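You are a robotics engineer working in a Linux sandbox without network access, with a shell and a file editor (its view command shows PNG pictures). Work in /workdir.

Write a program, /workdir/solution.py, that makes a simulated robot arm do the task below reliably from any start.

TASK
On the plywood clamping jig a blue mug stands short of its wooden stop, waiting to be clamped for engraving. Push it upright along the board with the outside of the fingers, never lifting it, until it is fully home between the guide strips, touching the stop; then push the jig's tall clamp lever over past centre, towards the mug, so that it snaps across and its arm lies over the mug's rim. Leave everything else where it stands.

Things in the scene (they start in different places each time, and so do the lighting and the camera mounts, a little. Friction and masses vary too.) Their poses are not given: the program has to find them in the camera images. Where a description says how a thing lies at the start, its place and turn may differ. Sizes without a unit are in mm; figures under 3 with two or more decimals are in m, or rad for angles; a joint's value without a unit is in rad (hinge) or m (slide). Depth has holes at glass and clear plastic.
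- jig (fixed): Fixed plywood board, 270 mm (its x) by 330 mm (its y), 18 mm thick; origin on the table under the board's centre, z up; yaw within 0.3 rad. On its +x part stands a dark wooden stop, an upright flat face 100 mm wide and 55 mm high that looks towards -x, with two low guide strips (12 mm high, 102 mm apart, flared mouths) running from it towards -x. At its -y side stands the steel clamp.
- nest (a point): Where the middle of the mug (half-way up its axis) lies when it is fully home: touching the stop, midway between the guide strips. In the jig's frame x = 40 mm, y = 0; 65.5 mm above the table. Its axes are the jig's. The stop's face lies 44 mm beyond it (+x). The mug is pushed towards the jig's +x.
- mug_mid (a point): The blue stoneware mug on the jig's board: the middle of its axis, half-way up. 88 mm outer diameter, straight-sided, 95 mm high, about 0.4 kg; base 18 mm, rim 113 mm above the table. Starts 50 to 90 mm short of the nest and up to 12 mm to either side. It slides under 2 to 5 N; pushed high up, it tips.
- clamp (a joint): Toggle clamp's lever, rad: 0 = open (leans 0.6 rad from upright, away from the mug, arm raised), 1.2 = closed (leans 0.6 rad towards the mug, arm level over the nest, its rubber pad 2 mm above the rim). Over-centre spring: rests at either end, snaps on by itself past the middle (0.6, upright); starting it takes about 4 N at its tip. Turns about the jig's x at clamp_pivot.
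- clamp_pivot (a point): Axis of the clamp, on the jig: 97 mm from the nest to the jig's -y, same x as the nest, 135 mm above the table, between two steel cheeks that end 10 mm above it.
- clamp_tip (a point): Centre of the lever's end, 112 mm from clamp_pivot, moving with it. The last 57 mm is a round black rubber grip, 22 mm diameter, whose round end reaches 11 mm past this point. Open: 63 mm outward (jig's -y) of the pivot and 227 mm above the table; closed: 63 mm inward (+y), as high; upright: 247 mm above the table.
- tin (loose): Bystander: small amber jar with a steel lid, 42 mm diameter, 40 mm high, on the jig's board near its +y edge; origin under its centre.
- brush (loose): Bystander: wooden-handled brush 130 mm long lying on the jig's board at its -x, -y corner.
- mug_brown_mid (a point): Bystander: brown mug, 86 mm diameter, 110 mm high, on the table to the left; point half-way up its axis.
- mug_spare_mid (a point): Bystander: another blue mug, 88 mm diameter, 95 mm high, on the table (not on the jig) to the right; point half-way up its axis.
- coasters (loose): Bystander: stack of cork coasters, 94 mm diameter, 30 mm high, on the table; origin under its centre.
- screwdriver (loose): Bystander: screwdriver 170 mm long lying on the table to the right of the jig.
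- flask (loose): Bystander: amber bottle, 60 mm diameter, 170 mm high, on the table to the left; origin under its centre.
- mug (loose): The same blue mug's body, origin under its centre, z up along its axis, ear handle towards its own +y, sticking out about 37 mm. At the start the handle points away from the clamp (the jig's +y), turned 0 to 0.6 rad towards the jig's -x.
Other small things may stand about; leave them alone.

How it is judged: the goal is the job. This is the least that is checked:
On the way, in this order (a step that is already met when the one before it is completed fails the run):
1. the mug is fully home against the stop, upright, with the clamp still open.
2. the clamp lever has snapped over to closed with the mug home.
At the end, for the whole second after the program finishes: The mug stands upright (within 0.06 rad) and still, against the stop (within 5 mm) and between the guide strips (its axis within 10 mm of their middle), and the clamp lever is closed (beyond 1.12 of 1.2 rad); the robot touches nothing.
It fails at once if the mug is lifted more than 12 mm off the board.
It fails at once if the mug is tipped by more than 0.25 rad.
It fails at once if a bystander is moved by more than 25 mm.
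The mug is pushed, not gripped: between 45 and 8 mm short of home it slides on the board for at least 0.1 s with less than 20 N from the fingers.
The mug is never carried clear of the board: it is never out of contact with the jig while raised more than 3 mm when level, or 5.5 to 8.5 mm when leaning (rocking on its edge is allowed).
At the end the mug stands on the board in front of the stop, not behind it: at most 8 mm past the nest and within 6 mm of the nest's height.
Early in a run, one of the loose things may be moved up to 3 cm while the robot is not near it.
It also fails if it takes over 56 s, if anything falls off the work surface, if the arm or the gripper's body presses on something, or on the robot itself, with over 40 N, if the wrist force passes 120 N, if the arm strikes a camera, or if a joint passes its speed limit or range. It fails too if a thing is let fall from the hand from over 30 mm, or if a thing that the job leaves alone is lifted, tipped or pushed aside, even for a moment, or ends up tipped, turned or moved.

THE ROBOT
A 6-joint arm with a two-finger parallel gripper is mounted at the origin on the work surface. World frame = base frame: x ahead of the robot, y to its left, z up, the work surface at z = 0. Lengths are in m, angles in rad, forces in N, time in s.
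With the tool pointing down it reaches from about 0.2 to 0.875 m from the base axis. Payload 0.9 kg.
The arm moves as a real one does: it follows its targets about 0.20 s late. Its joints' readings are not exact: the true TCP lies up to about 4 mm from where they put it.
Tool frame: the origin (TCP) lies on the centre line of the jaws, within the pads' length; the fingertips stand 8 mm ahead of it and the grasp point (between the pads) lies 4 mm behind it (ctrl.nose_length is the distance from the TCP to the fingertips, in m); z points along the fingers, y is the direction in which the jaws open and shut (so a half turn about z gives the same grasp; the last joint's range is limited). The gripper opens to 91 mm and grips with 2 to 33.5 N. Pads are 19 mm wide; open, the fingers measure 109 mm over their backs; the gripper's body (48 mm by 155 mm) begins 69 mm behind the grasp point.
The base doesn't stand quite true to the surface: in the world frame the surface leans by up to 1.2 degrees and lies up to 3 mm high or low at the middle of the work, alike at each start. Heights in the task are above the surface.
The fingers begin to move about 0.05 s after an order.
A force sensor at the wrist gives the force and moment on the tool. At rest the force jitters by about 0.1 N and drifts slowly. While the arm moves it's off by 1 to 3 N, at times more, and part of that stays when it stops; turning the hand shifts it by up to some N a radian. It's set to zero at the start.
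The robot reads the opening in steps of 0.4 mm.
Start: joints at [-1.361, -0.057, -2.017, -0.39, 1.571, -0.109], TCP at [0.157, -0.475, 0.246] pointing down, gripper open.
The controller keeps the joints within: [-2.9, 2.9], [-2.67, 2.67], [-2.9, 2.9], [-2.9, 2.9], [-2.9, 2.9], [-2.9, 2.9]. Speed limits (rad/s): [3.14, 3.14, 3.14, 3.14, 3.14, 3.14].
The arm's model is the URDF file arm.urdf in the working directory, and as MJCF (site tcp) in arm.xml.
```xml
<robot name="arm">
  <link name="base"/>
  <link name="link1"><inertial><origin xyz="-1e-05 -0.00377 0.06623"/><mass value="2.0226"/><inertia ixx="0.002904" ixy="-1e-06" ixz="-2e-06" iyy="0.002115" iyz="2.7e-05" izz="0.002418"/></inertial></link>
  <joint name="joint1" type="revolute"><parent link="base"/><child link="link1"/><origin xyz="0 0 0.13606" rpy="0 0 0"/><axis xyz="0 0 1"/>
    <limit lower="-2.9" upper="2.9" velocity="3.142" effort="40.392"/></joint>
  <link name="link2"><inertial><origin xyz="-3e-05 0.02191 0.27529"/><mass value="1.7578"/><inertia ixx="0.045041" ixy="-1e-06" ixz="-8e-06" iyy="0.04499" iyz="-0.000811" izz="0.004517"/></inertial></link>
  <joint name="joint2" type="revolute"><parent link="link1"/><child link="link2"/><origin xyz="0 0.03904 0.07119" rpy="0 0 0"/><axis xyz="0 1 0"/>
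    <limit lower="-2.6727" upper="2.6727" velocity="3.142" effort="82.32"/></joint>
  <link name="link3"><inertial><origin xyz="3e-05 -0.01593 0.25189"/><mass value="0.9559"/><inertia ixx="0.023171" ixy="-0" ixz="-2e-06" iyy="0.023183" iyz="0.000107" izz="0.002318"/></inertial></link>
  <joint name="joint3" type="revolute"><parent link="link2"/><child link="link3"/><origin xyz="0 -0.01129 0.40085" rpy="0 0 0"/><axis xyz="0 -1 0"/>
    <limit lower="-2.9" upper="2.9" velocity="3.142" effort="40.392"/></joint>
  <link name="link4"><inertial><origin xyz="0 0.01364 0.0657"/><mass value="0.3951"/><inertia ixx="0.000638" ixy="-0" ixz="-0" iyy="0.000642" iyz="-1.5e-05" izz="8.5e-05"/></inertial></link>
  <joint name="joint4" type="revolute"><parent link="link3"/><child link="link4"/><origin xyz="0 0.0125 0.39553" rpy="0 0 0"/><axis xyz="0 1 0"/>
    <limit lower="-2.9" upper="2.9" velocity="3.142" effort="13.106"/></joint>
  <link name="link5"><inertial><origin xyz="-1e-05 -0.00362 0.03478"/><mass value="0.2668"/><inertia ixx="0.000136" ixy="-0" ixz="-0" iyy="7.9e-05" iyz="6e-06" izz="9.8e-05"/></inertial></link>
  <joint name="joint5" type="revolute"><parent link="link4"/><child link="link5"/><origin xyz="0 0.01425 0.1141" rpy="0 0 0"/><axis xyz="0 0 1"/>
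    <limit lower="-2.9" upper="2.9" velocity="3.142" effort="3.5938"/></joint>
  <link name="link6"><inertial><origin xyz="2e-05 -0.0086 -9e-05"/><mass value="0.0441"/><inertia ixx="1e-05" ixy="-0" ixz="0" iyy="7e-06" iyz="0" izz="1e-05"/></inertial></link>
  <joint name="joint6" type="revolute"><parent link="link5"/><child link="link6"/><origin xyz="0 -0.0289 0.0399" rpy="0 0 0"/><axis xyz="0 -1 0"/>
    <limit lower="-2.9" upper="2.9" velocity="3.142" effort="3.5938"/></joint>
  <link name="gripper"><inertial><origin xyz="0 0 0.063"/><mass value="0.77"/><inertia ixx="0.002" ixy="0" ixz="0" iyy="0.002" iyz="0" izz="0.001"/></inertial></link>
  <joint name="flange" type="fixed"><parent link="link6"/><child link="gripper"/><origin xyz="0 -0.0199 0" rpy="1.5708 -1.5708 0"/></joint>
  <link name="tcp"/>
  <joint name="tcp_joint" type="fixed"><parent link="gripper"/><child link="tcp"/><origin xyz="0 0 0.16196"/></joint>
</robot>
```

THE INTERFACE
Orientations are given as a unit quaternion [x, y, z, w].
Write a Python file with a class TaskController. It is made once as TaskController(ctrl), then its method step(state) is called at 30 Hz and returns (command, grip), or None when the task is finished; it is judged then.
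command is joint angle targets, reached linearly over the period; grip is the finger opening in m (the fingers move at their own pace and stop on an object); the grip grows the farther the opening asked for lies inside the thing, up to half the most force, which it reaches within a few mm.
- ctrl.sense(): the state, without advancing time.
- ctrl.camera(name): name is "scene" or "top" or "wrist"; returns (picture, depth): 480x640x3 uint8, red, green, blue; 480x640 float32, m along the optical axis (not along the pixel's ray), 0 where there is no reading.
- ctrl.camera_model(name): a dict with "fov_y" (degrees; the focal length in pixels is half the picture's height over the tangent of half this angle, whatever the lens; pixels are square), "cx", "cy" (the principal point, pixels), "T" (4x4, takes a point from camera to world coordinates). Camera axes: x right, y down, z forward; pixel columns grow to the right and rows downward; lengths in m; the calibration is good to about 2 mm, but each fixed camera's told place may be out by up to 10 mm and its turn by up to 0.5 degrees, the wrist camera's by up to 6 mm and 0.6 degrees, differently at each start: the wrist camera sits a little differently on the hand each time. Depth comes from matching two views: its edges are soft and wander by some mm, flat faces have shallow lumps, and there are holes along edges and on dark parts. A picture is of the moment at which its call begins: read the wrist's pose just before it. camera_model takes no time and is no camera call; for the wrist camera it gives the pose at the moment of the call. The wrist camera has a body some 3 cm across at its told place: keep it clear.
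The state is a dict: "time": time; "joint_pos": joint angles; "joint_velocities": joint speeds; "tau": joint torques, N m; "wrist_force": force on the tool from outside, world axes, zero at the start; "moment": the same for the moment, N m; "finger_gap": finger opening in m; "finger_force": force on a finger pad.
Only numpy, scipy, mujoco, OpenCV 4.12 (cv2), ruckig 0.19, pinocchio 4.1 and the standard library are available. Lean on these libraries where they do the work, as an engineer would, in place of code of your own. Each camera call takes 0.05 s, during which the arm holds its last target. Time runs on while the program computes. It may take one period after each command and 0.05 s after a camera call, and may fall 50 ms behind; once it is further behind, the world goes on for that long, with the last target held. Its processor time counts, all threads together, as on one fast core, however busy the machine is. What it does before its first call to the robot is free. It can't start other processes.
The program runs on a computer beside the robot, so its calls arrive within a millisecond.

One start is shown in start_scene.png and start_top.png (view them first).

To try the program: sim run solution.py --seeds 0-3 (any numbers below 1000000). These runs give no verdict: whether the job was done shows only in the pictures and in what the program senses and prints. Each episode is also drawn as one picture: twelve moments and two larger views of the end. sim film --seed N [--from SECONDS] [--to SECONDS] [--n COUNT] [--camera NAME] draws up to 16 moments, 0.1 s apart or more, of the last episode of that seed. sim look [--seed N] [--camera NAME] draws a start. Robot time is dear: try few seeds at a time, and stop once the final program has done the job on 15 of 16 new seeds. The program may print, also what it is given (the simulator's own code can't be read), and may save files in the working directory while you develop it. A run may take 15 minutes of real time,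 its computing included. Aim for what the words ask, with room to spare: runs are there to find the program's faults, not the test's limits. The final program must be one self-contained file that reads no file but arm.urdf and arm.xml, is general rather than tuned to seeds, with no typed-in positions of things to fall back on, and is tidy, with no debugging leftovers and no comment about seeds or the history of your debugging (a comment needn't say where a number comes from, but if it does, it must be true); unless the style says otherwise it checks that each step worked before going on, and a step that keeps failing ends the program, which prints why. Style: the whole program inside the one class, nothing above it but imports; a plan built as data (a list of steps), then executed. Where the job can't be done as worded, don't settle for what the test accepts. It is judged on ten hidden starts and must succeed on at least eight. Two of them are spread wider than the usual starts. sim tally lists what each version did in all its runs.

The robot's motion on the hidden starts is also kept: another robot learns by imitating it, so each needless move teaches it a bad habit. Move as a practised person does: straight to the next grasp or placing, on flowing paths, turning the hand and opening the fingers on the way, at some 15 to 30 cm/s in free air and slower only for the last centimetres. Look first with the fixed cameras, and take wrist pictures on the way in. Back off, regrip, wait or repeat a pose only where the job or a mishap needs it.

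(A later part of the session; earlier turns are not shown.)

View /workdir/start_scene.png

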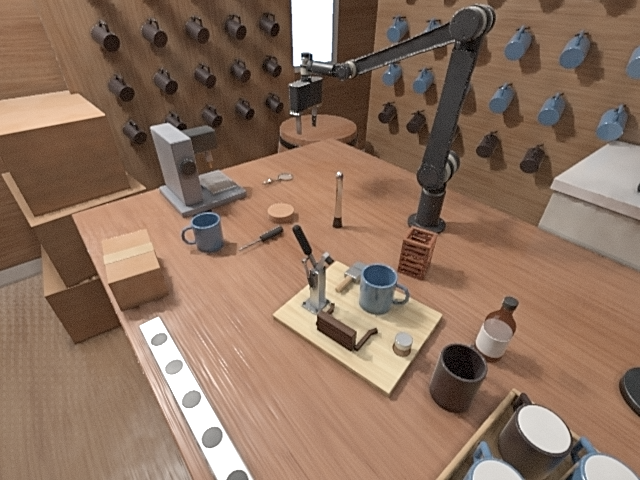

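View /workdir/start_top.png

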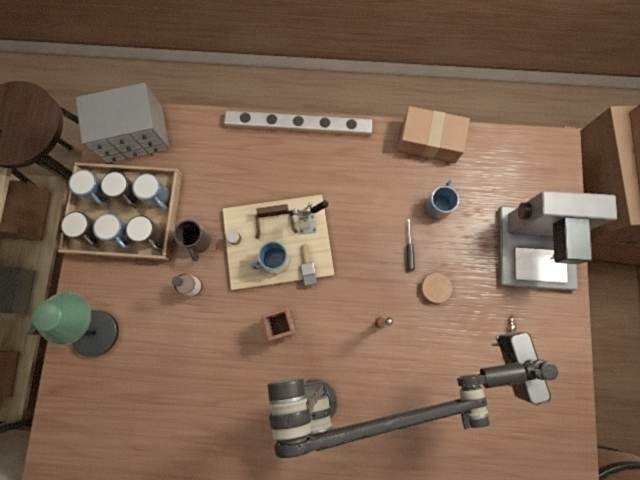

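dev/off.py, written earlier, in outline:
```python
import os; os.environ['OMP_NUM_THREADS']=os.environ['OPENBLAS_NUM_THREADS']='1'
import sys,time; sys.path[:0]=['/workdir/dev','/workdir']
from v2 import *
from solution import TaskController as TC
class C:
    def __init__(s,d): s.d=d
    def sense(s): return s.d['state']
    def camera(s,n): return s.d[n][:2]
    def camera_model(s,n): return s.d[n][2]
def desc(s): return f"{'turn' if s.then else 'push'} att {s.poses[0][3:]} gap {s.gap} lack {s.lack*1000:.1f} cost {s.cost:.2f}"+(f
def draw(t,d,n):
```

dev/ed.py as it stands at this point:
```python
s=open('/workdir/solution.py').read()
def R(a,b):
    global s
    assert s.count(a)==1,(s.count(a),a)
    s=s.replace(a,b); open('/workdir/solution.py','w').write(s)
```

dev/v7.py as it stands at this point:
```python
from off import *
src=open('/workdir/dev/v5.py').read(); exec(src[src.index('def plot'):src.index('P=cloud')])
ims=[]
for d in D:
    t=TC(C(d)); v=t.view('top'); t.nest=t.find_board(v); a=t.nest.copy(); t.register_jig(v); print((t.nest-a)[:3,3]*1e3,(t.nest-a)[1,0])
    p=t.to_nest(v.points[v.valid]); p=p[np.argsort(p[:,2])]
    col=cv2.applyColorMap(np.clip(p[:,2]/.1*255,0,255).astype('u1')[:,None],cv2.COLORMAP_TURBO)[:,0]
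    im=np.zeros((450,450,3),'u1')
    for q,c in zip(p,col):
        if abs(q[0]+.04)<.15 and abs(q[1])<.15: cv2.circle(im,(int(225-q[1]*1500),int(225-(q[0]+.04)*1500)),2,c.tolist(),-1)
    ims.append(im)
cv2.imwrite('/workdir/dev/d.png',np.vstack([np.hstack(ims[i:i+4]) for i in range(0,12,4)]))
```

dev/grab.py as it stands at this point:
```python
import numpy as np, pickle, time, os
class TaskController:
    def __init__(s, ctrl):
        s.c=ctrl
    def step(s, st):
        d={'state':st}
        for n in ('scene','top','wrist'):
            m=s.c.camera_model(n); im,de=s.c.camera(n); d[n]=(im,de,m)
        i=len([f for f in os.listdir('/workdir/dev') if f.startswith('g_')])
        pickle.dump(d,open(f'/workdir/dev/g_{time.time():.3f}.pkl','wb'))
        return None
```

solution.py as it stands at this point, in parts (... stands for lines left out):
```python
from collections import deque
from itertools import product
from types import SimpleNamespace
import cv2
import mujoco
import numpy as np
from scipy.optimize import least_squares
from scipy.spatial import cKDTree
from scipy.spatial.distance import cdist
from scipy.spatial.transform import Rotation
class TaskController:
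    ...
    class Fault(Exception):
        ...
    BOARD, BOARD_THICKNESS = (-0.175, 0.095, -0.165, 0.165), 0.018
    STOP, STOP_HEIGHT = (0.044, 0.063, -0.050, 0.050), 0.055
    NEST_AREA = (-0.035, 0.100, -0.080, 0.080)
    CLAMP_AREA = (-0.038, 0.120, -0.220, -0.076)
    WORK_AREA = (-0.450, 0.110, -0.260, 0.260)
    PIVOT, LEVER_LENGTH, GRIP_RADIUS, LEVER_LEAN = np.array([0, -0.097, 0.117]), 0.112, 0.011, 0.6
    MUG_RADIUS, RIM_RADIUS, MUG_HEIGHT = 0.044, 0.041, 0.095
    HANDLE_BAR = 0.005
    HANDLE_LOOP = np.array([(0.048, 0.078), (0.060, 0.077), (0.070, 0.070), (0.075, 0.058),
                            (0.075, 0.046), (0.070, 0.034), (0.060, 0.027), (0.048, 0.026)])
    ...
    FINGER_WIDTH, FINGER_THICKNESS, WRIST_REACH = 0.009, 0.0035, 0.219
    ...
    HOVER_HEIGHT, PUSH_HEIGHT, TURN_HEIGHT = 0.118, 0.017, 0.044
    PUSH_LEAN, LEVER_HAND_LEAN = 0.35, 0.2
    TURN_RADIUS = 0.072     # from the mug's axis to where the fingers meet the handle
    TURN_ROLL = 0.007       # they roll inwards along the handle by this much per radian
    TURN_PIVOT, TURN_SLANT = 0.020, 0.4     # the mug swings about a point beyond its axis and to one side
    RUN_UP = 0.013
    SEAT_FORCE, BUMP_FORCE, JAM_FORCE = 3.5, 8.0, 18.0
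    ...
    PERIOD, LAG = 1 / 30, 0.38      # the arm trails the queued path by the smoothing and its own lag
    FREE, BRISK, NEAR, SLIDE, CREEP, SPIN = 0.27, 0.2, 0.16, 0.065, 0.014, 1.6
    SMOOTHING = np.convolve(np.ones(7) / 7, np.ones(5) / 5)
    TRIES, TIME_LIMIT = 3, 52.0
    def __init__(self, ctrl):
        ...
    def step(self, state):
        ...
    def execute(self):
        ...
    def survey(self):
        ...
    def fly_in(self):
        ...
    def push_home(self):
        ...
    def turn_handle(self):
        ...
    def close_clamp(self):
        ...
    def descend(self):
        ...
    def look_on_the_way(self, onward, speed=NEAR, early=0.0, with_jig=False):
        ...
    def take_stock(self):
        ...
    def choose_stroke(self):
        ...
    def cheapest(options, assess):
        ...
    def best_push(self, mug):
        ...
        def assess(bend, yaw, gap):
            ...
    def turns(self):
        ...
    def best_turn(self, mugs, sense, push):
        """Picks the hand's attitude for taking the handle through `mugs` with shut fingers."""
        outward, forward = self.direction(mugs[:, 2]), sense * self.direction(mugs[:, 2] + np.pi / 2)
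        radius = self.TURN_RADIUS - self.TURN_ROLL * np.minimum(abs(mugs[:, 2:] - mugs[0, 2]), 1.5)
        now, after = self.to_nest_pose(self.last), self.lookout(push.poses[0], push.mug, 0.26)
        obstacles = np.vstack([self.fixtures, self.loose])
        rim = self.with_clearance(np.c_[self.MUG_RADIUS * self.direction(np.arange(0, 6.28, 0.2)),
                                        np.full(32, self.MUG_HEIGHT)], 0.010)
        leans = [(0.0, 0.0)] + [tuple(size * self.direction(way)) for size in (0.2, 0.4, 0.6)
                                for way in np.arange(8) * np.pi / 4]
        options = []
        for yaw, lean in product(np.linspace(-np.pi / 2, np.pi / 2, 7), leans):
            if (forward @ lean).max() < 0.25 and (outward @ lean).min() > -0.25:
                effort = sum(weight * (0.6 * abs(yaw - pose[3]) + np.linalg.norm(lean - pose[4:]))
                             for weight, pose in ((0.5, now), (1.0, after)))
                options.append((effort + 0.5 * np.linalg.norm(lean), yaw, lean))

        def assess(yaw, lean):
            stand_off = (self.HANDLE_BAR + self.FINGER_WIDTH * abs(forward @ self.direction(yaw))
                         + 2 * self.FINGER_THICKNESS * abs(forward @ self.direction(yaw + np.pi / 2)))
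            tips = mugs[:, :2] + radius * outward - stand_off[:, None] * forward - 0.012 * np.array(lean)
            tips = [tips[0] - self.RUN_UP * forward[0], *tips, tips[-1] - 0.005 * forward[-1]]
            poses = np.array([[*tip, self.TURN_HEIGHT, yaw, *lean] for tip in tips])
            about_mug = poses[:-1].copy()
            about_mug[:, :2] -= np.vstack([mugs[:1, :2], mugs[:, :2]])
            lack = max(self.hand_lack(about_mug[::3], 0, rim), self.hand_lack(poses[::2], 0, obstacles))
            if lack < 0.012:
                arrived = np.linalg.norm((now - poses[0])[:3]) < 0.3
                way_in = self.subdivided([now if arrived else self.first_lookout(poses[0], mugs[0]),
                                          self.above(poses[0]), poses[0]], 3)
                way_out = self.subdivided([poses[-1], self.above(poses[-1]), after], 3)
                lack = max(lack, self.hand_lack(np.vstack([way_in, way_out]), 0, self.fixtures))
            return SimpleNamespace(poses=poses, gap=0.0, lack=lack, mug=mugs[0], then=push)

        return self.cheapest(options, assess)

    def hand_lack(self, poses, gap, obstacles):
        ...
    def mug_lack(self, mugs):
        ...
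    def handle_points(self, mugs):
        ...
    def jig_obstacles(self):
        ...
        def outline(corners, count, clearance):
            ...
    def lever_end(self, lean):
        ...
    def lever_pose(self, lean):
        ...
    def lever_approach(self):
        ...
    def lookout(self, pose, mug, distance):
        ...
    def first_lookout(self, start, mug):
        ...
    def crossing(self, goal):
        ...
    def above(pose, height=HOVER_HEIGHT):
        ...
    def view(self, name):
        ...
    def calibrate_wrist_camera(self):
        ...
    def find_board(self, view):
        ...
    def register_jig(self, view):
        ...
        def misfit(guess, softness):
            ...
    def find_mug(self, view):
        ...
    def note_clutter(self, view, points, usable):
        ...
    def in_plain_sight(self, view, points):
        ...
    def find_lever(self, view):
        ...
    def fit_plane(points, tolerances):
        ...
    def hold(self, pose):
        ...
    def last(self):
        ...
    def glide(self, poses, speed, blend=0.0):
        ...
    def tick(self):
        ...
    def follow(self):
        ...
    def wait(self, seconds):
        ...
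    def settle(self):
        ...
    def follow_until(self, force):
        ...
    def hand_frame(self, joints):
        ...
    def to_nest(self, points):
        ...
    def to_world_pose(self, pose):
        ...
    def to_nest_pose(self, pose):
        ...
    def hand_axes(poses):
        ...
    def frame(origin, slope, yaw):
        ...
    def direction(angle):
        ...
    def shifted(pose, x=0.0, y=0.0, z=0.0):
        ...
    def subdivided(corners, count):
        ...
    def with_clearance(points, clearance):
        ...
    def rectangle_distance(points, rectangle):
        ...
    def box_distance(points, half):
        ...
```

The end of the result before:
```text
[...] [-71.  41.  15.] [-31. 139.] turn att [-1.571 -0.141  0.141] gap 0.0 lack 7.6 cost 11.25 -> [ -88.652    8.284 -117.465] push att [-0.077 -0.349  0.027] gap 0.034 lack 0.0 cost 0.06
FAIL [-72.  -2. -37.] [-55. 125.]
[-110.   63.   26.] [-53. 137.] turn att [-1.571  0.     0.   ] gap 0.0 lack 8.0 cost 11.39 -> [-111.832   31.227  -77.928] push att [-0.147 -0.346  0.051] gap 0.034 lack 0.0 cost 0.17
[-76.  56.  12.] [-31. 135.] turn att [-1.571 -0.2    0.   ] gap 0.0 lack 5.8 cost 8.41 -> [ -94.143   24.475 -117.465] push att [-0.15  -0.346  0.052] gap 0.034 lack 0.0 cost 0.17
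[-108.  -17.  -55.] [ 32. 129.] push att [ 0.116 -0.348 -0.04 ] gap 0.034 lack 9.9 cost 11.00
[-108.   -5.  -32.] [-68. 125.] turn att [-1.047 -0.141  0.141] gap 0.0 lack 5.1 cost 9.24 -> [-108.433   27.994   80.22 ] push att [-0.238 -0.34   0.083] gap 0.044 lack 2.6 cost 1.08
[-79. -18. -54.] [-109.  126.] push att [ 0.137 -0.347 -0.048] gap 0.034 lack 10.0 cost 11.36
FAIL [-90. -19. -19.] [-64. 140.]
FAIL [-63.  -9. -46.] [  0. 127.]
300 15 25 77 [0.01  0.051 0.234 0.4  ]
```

```bash
cd /workdir; cat > dev/mc2.py <<'E'
from off import *
from itertools import product
t=TC(C(D[2])); t.step(D[2]['state']); s=t
cases=[(-90,-14,-9),(-62,30,-8),(-67,25,-13),(-91,-2,-33),(-76,-7,-48),(-58,4,-34),(-92,29,10),(-102,25,8),(-105,-1,-17),(-84,27,-41),(-71,27,-41),(-84,27,-20),(-110,63,26)]
rim=s.with_clearance(np.c_[s.MUG_RADIUS*s.direction(np.arange(0,6.28,0.2)),np.full(32,s.MUG_HEIGHT)],0.010)
for c in cases:
  m=np.array(c)/[1e3,1e3,57.3]
  for goal in(1.4,-1.36):
    sw=goal-m[2]; h=m[2]+np.linspace(0,sw,9); sense=np.sign(sw); g=.02*s.direction(h-sense*.4); mugs=np.c_[m[:2]+g-g[0],h]
    out,fw=s.direction(h),sense*s.direction(h+np.pi/2); rad=.072-.007*np.minimum(abs(h-h[0]),1.5)[:,None]
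    res={}
    for coy,col in product((0,1),(0,1)):
      best=(9,)
      for yaw,(size,way) in product(np.arange(-4,5)*np.pi/6,[(0,0)]+list(product((.2,.4,.6),np.arange(8)*np.pi/4))):
        Y=yaw+coy*(h-h[4]); L=size*s.direction(way+col*h+0*h)
        if (fw*L).sum(1).max()>.25 or (out*L).sum(1).min()<-.25: continue
        so=.005+.009*abs((fw*s.direction(Y)).sum(1))+.007*abs((fw*s.direction(Y+np.pi/2)).sum(1))
        tips=mugs[:,:2]+rad*out-so[:,None]*fw-.012*L
        P=np.c_[tips,np.full(9,.044),Y,L]; P=np.vstack([P[0]-np.r_[.013*fw[0],0,0,0,0],P]); A=P.copy(); A[:,:2]-=np.vstack([mugs[:1,:2],mugs[:,:2]])
        l=max(s.hand_lack(A[::3],0,rim),s.hand_lack(np.vstack([P,s.above(P[0],.08),s.above(P[0]),s.above(P[-1],.08),s.above(P[-1])]),0,s.fixtures))
        best=min(best,(round(l*1e3),size,round(abs(yaw),1),round(yaw*57.3),round(way*57.3)))
      res[coy,col]=(best[0],best[3],best[1],best[4])
    print(c,goal,res)
E
python3 dev/mc2.py | sed 's/np.float64//g'
```

```text
Traceback (most recent call last):
  File "/workdir/dev/mc2.py", line 22, in <module>
    res[coy,col]=(best[0],best[3],best[1],best[4])
                          ~~~~^^^
IndexError: tuple index out of range
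```

```bash
cd /workdir; sed -i 's/best=(9,)/best=(99,)/' dev/mc2.py; python3 dev/mc2.py | sed 's/np.float64//g'
```

```text
(-90, -14, -9) 1.4 {(0, 0): (14, 120, 0.2, 135), (0, 1): (14, 120, 0.2, 135), (1, 0): (16, 0, 0.2, 135), (1, 1): (15, 0, 0.2, 135)}
(-90, -14, -9) -1.36 {(0, 0): (17, 0, 0.2, 180), (0, 1): (20, -60, 0.2, 180), (1, 0): (23, -30, 0.2, 135), (1, 1): (23, -30, 0.2, 180)}
(-62, 30, -8) 1.4 {(0, 0): (0, 60, 0.2, 0), (0, 1): (0, 60, 0.2, 0), (1, 0): (0, 120, 0, 0), (1, 1): (0, 120, 0, 0)}
(-62, 30, -8) -1.36 {(0, 0): (6, 120, 0.2, 90), (0, 1): (6, 120, 0.2, 180), (1, 0): (12, 120, 0.4, 45), (1, 1): (18, -30, 0.2, 180)}
(-67, 25, -13) 1.4 {(0, 0): (0, 60, 0.2, 45), (0, 1): (0, 60, 0.2, 45), (1, 0): (0, 120, 0.2, 45), (1, 1): (0, 120, 0.2, 45)}
(-67, 25, -13) -1.36 {(0, 0): (5, 120, 0.2, 90), (0, 1): (5, 120, 0.2, 225), (1, 0): (14, 120, 0.4, 45), (1, 1): (20, -30, 0.2, 180)}
(-91, -2, -33) 1.4 {(0, 0): (12, 120, 0.2, 135), (0, 1): (12, 120, 0.2, 135), (1, 0): (14, 0, 0.2, 135), (1, 1): (16, 0, 0.2, 135)}
(-91, -2, -33) -1.36 {(0, 0): (10, 120, 0.2, 135), (0, 1): (10, 120, 0.2, 180), (1, 0): (15, -30, 0.2, 135), (1, 1): (16, -30, 0.2, 180)}
(-76, -7, -48) 1.4 {(0, 0): (19, -30, 0.2, 90), (0, 1): (18, -30, 0.2, 135), (1, 0): (20, 0, 0.2, 135), (1, 1): (26, 0, 0.2, 180)}
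(-76, -7, -48) -1.36 {(0, 0): (19, -60, 0.2, 135), (0, 1): (18, -30, 0.2, 180), (1, 0): (22, -30, 0.2, 135), (1, 1): (22, -30, 0.2, 180)}
(-58, 4, -34) 1.4 {(0, 0): (19, -30, 0.2, 135), (0, 1): (18, -30, 0.2, 180), (1, 0): (22, 0, 0.2, 135), (1, 1): (23, 0, 0.2, 135)}
(-58, 4, -34) -1.36 {(0, 0): (20, -30, 0.2, 135), (0, 1): (19, 120, 0.2, 225), (1, 0): (26, -60, 0.2, 90), (1, 1): (26, -60, 0.2, 180)}
(-92, 29, 10) 1.4 {(0, 0): (0, 60, 0, 0), (0, 1): (0, 60, 0, 0), (1, 0): (0, -90, 0, 0), (1, 1): (0, -90, 0, 0)}
(-92, 29, 10) -1.36 {(0, 0): (3, 120, 0.2, 45), (0, 1): (4, 120, 0.2, 135), (1, 0): (12, 0, 0.2, 135), (1, 1): (12, -30, 0.2, 180)}
(-102, 25, 8) 1.4 {(0, 0): (0, 120, 0, 0), (0, 1): (0, 120, 0, 0), (1, 0): (0, 120, 0, 0), (1, 1): (0, 120, 0, 0)}
(-102, 25, 8) -1.36 {(0, 0): (3, 120, 0.2, 45), (0, 1): (4, 120, 0.2, 135), (1, 0): (11, -30, 0.2, 135), (1, 1): (11, -30, 0.2, 180)}
(-105, -1, -17) 1.4 {(0, 0): (1, 120, 0.2, 90), (0, 1): (4, 120, 0.2, 90), (1, 0): (11, -30, 0.2, 90), (1, 1): (11, -30, 0.2, 135)}
(-105, -1, -17) -1.36 {(0, 0): (6, 120, 0.2, 90), (0, 1): (5, 120, 0.2, 180), (1, 0): (13, -30, 0.2, 135), (1, 1): (13, -30, 0.2, 180)}
(-84, 27, -41) 1.4 {(0, 0): (0, 120, 0.2, 90), (0, 1): (4, 120, 0.2, 90), (1, 0): (10, -30, 0.2, 90), (1, 1): (10, -30, 0.2, 135)}
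(-84, 27, -41) -1.36 {(0, 0): (0, 120, 0.2, 45), (0, 1): (0, 120, 0.2, 135), (1, 0): (1, 120, 0.4, 45), (1, 1): (4, 120, 0.2, 180)}
(-71, 27, -41) 1.4 {(0, 0): (0, 120, 0.2, 90), (0, 1): (6, 120, 0.2, 225), (1, 0): (10, -30, 0.2, 90), (1, 1): (11, -30, 0.2, 135)}
(-71, 27, -41) -1.36 {(0, 0): (0, 120, 0.4, 45), (0, 1): (2, 120, 0.2, 135), (1, 0): (5, 120, 0.2, 90), (1, 1): (5, 120, 0.2, 180)}
(-84, 27, -20) 1.4 {(0, 0): (0, 90, 0.2, 45), (0, 1): (1, 90, 0.2, 45), (1, 0): (2, 120, 0.6, 0), (1, 1): (4, -60, 0.2, 90)}
(-84, 27, -20) -1.36 {(0, 0): (1, 120, 0.2, 45), (0, 1): (1, 120, 0.2, 135), (1, 0): (9, 120, 0.4, 45), (1, 1): (13, -30, 0.2, 180)}
(-110, 63, 26) 1.4 {(0, 0): (0, 0, 0, 0), (0, 1): (0, 0, 0, 0), (1, 0): (0, 0, 0, 0), (1, 1): (0, 0, 0, 0)}
(-110, 63, 26) -1.36 {(0, 0): (0, 120, 0.2, 0), (0, 1): (0, 120, 0.2, 0), (1, 0): (6, -90, 0.2, 90), (1, 1): (7, -30, 0.2, 135)}
```

```bash
cd /workdir; sed -i "s/('scene','top','wrist')/('top','wrist')/; s#/workdir/dev/g_{#/workdir/dev/h_{#; s/time.time():.3f/time.time():.5f/" dev/grab.py; sim run dev/grab.py --seeds 12-47 | tail -1
python3 - <<'E'
import sys; sys.path.insert(0,'dev')
from ed import R
R("product(np.linspace(-np.pi / 2, np.pi / 2, 7), leans)","product(np.arange(-3, 5) * np.pi / 6, leans)")
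E
cat > dev/off2.py <<'E'
from off import *
H=D+[pickle.load(open(f,'rb')) for f in sorted(glob.glob('/workdir/dev/h_*.pkl'))]; ims=[]
for k,d in enumerate(H):
    t=TC(C(d)); t.step(d['state']); t1=time.process_time(); t.stroke and t.choose_stroke()
    print(k,f'{time.process_time()-t1:.2f}',t.nest[:2,3],round(np.arctan2(t.nest[1,0],t.nest[0,0]),2),np.round(t.mug*[1e3,1e3,57.3]),t.stroke and desc(t.stroke)[:130])
    if k>=12: ims.append(cv2.resize(draw(t,d,'top'),(330,330),interpolation=cv2.INTER_AREA))
cv2.imwrite('/workdir/dev/d.png',np.vstack([np.hstack(ims[i:i+6]) for i in range(0,36,6)]))
E
python3 dev/off2.py
```

View /workdir/dev/d.png

```text
36 run
0 0.14 [0.652 0.06 ] 0.27 [-109.   64.   -6.] turn att [-1.571  0.     0.   ] gap 0.0 lack 0.5 cost 3.71 -> [-116.817   41.412  -77.928] push att [-0.185 -0.344  0.064] gap 0.0
1 0.00 [0.561 0.016] -0.32 [-78.   4.  93.] push att [-0.051 -0.35   0.018] gap 0.034 lack 0.0 cost 0.04
2 0.23 [0.614 0.038] 0.05 [-91.  31. -12.] turn att [-1.571 -0.141  0.141] gap 0.0 lack 0.4 cost 4.41 -> [-96.302  58.852  80.22 ] push att [-0.383 -0.325  0.131] gap 0.044 
3 0.00 [0.617 0.081] -0.27 [-104.   28.  -83.] push att [-0.144 -0.346  0.05 ] gap 0.034 lack 0.0 cost 0.17
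4 0.32 [0.684 0.024] -0.14 [-90.  33.  35.] turn att [-0.524  0.     0.   ] gap 0.0 lack 5.8 cost 10.34 -> [-98.874  45.372  80.22 ] push att [-0.248 -0.339  0.086] gap 0.044
5 0.01 [ 0.678 -0.038] -0.27 [-56.   3. 132.] push att [ 0.048 -0.35  -0.017] gap 0.034 lack 0.1 cost 0.14
6 0.19 [0.496 0.098] -0.07 [-97.  31. -14.] turn att [ 0.    -0.141  0.141] gap 0.0 lack 0.8 cost 4.22 -> [-102.658   59.731   80.22 ] push att [-0.362 -0.327  0.124] gap 0.0
7 0.00 [0.624 0.138] -0.17 [-96.  33. 170.] push att [-0.195 -0.343  0.068] gap 0.034 lack 0.0 cost 0.25
8 0.21 [0.642 0.243] 0.17 [-96.  27. -32.] turn att [2.094 0.    0.   ] gap 0.0 lack 0.0 cost 4.58 -> [-104.727   13.279  -77.928] push att [-0.08  -0.349  0.028] gap 0.034 
9 0.03 [0.649 0.04 ] 0.16 [-98.   4.  14.] turn att [-1.571 -0.141  0.141] gap 0.0 lack 0.0 cost 3.65 -> [-107.098   23.931   80.22 ] push att [-0.127 -0.347  0.044] gap 0.0
10 0.00 [0.529 0.027] -0.29 [-79.  11.  95.] push att [-0.127 -0.347  0.044] gap 0.034 lack 0.0 cost 0.11
11 0.00 [ 0.578 -0.093] -0.23 [ -99.   31. -100.] push att [-0.166 -0.345  0.058] gap 0.034 lack 0.0 cost 0.20
12 0.02 [0.506 0.188] -0.21 [ -77.   -6. -165.] push att [ 0.15  -0.346 -0.052] gap 0.044 lack 1.5 cost 0.48
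13 0.00 [0.619 0.163] -0.14 [ -95.   80. -142.] push att [-0.517 -0.304  0.173] gap 0.044 lack 0.0 cost 1.39
14 0.51 [0.535 0.051] -0.28 [-81.  18. -22.] turn att [2.094 0.    0.2  ] gap 0.0 lack 4.6 cost 7.19 -> [-89.603   0.781 -77.928] push att [ 0.011 -0.35  -0.004] gap 0.034 lac
15 0.00 [ 0.541 -0.039] 0.21 [-92.   1.  67.] push att [-0.013 -0.35   0.005] gap 0.034 lack 0.0 cost 0.01
16 0.02 [0.567 0.018] -0.08 [-98.  23. -66.] push att [-0.124 -0.347  0.043] gap 0.034 lack 1.9 cost 0.54
17 0.02 [0.573 0.125] -0.26 [-108.   41. -174.] push att [-0.009 -0.35   0.003] gap 0.044 lack 0.2 cost 0.75
18 0.00 [0.488 0.068] -0.1 [-81.   1. 110.] push att [-0.007 -0.35   0.002] gap 0.034 lack 0.0 cost 0.01
19 0.50 [0.681 0.119] -0.25 [-90.  -4.  -3.] turn att [ 2.094 -0.141  0.141] gap 0.0 lack 1.4 cost 5.54 -> [-96.848  21.889  80.22 ] push att [-0.131 -0.347  0.046] gap 0.034 
20 0.04 [0.639 0.048] 0.08 [-77.  -0. 143.] push att [ 0.102 -0.348 -0.035] gap 0.024 lack 0.8 cost 0.29
21 0.14 [0.599 0.137] -0.25 [-67.  12.  12.] turn att [-1.047  0.141  0.141] gap 0.0 lack 1.1 cost 3.90 -> [-75.733  32.731  80.22 ] push att [-0.247 -0.339  0.086] gap 0.044 
22 0.00 [0.519 0.105] 0.01 [-101.   58.   85.] push att [-0.361 -0.327  0.124] gap 0.044 lack 0.0 cost 0.53
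23 0.38 [0.522 0.166] -0.25 [-79.   1.  -9.] turn att [1.571 0.    0.2  ] gap 0.0 lack 4.5 cost 7.47 -> [-85.371  27.84   80.22 ] push att [-0.188 -0.344  0.066] gap 0.034 lac
24 0.04 [0.511 0.114] 0.0 [-96.  -4.  20.] turn att [-1.571 -0.141  0.141] gap 0.0 lack 0.0 cost 3.55 -> [-105.642   14.159   80.22 ] push att [-0.099 -0.348  0.035] gap 0.0
25 0.01 [0.634 0.032] 0.11 [-93.  17.  28.] turn att [-0.524  0.     0.   ] gap 0.0 lack 0.0 cost 2.94 -> [-102.253   31.884   80.22 ] push att [-0.175 -0.345  0.061] gap 0.0
26 0.21 [0.605 0.018] -0.08 [-101.   39.   -7.] turn att [2.094 0.    0.   ] gap 0.0 lack 0.0 cost 4.96 -> [-109.128   17.081  -77.928] push att [-0.1   -0.348  0.035] gap 0.034 
27 0.24 [0.59  0.039] -0.11 [-68.  19.  -3.] turn att [ 2.094 -0.141  0.141] gap 0.0 lack 8.4 cost 12.82 -> [-75.221  -3.84  -77.928] push att [ 0.072 -0.349 -0.025] gap 0.034
28 0.01 [0.681 0.135] -0.28 [-105.   17.  160.] push att [-0.258 -0.338  0.089] gap 0.044 lack 0.0 cost 0.35
29 0.35 [0.609 0.074] 0.07 [-83.  17.  -8.] turn att [ 2.094 -0.141  0.141] gap 0.0 lack 6.5 cost 9.72 -> [-90.434  -4.051 -77.928] push att [ 0.054 -0.349 -0.019] gap 0.034 
30 0.31 [ 0.614 -0.024] -0.14 [-101.   25.   -3.] turn att [2.094 0.141 0.141] gap 0.0 lack 1.2 cost 5.41 -> [-108.777    1.917  -77.928] push att [ 0.001 -0.35  -0.   ] gap 0.034 
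31 0.00 [ 0.604 -0.045] -0.02 [ -95.   19. -130.] push att [-0.115 -0.348  0.04 ] gap 0.034 lack 0.0 cost 0.13
32 0.02 [0.635 0.157] -0.1 [-110.   84.   -1.] turn att [0. 0. 0.] gap 0.0 lack 0.1 cost 3.63 -> [-116.742   60.08   -77.928] push att [-0.309 -0.333  0.106] gap 0.044 lack 0.0 
33 0.00 [ 0.658 -0.024] -0.15 [-70.   6.  71.] push att [-0.089 -0.349  0.031] gap 0.034 lack 0.0 cost 0.07
34 0.01 [0.531 0.117] 0.08 [-88. -10. 176.] push att [-0.032 -0.35   0.011] gap 0.034 lack 0.0 cost 0.20
35 0.09 [ 0.603 -0.044] 0.26 [-98.  -6.  56.] turn att [ 0.  -0.2  0. ] gap 0.0 lack 0.0 cost 2.23 -> [-104.002    0.069   80.22 ] push att [-0.001 -0.35   0.   ] gap 0.034 lac
36 0.19 [ 0.499 -0.041] -0.06 [-79.  18. -26.] turn att [ 2.094 -0.141  0.141] gap 0.0 lack 4.5 cost 6.81 -> [-87.454   2.66  -77.928] push att [-0.006 -0.35   0.002] gap 0.034 
37 0.32 [0.677 0.015] 0.12 [-99.   6. -39.] turn att [ 2.094 -0.141  0.141] gap 0.0 lack 3.0 cost 5.45 -> [-106.561   -5.016  -77.928] push att [ 0.049 -0.35  -0.017] gap 0.0
survey the bench: no stroke has room for the hand and the mug
survey the bench: no stroke has room for the hand and the mug
survey the bench: no stroke has room for the hand and the mug
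stopped: could not survey the bench
38 0.00 [0.609 0.103] 0.06 [-83.  -8. -36.] None
39 0.03 [ 0.504 -0.015] 0.08 [-68.   4.  20.] turn att [-1.047  0.141  0.141] gap 0.0 lack 0.3 cost 3.58 -> [-77.408  22.112  80.22 ] push att [-0.17  -0.345  0.059] gap 0.034 
40 0.00 [ 0.596 -0.017] -0.28 [-88.  -9. 138.] push att [ 0.081 -0.349 -0.028] gap 0.034 lack 0.5 cost 0.10
41 0.31 [0.695 0.08 ] 0.11 [-89.   1. -13.] turn att [ 2.094 -0.141  0.141] gap 0.0 lack 10.2 cost 20.80 -> [-105.586   32.242  114.6  ] push att [-0.171 -0.345  0.06 ] gap 0
42 0.00 [0.553 0.185] 0.19 [-92.  10.  93.] push att [-0.085 -0.349  0.03 ] gap 0.034 lack 0.0 cost 0.07
survey the bench: no stroke has room for the hand and the mug
survey the bench: no stroke has room for the hand and the mug
survey the bench: no stroke has room for the hand and the mug
stopped: could not survey the bench
43 0.00 [0.504 0.001] 0.2 [-58.   4. -32.] None
44 0.00 [0.532 0.07 ] 0.27 [-96.  15.  93.] push att [-0.12  -0.347  0.042] gap 0.034 lack 0.0 cost 0.10
45 0.02 [0.652 0.059] 0.29 [ -94.   35. -158.] push att [-0.519 -0.304  0.173] gap 0.044 lack 1.1 cost 1.53
46 0.16 [ 0.547 -0.038] 0.08 [-89.  35. -42.] turn att [2.094 0.    0.   ] gap 0.0 lack 0.0 cost 4.51 -> [-95.893  25.678 -77.928] push att [-0.142 -0.346  0.05 ] gap 0.034 lac
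47 0.19 [ 0.552 -0.027] -0.24 [-91.   2.   3.] turn att [-1.571 -0.141  0.141] gap 0.0 lack 0.0 cost 3.96 -> [-99.307  25.388  80.22 ] push att [-0.146 -0.346  0.051] gap 0.034
```

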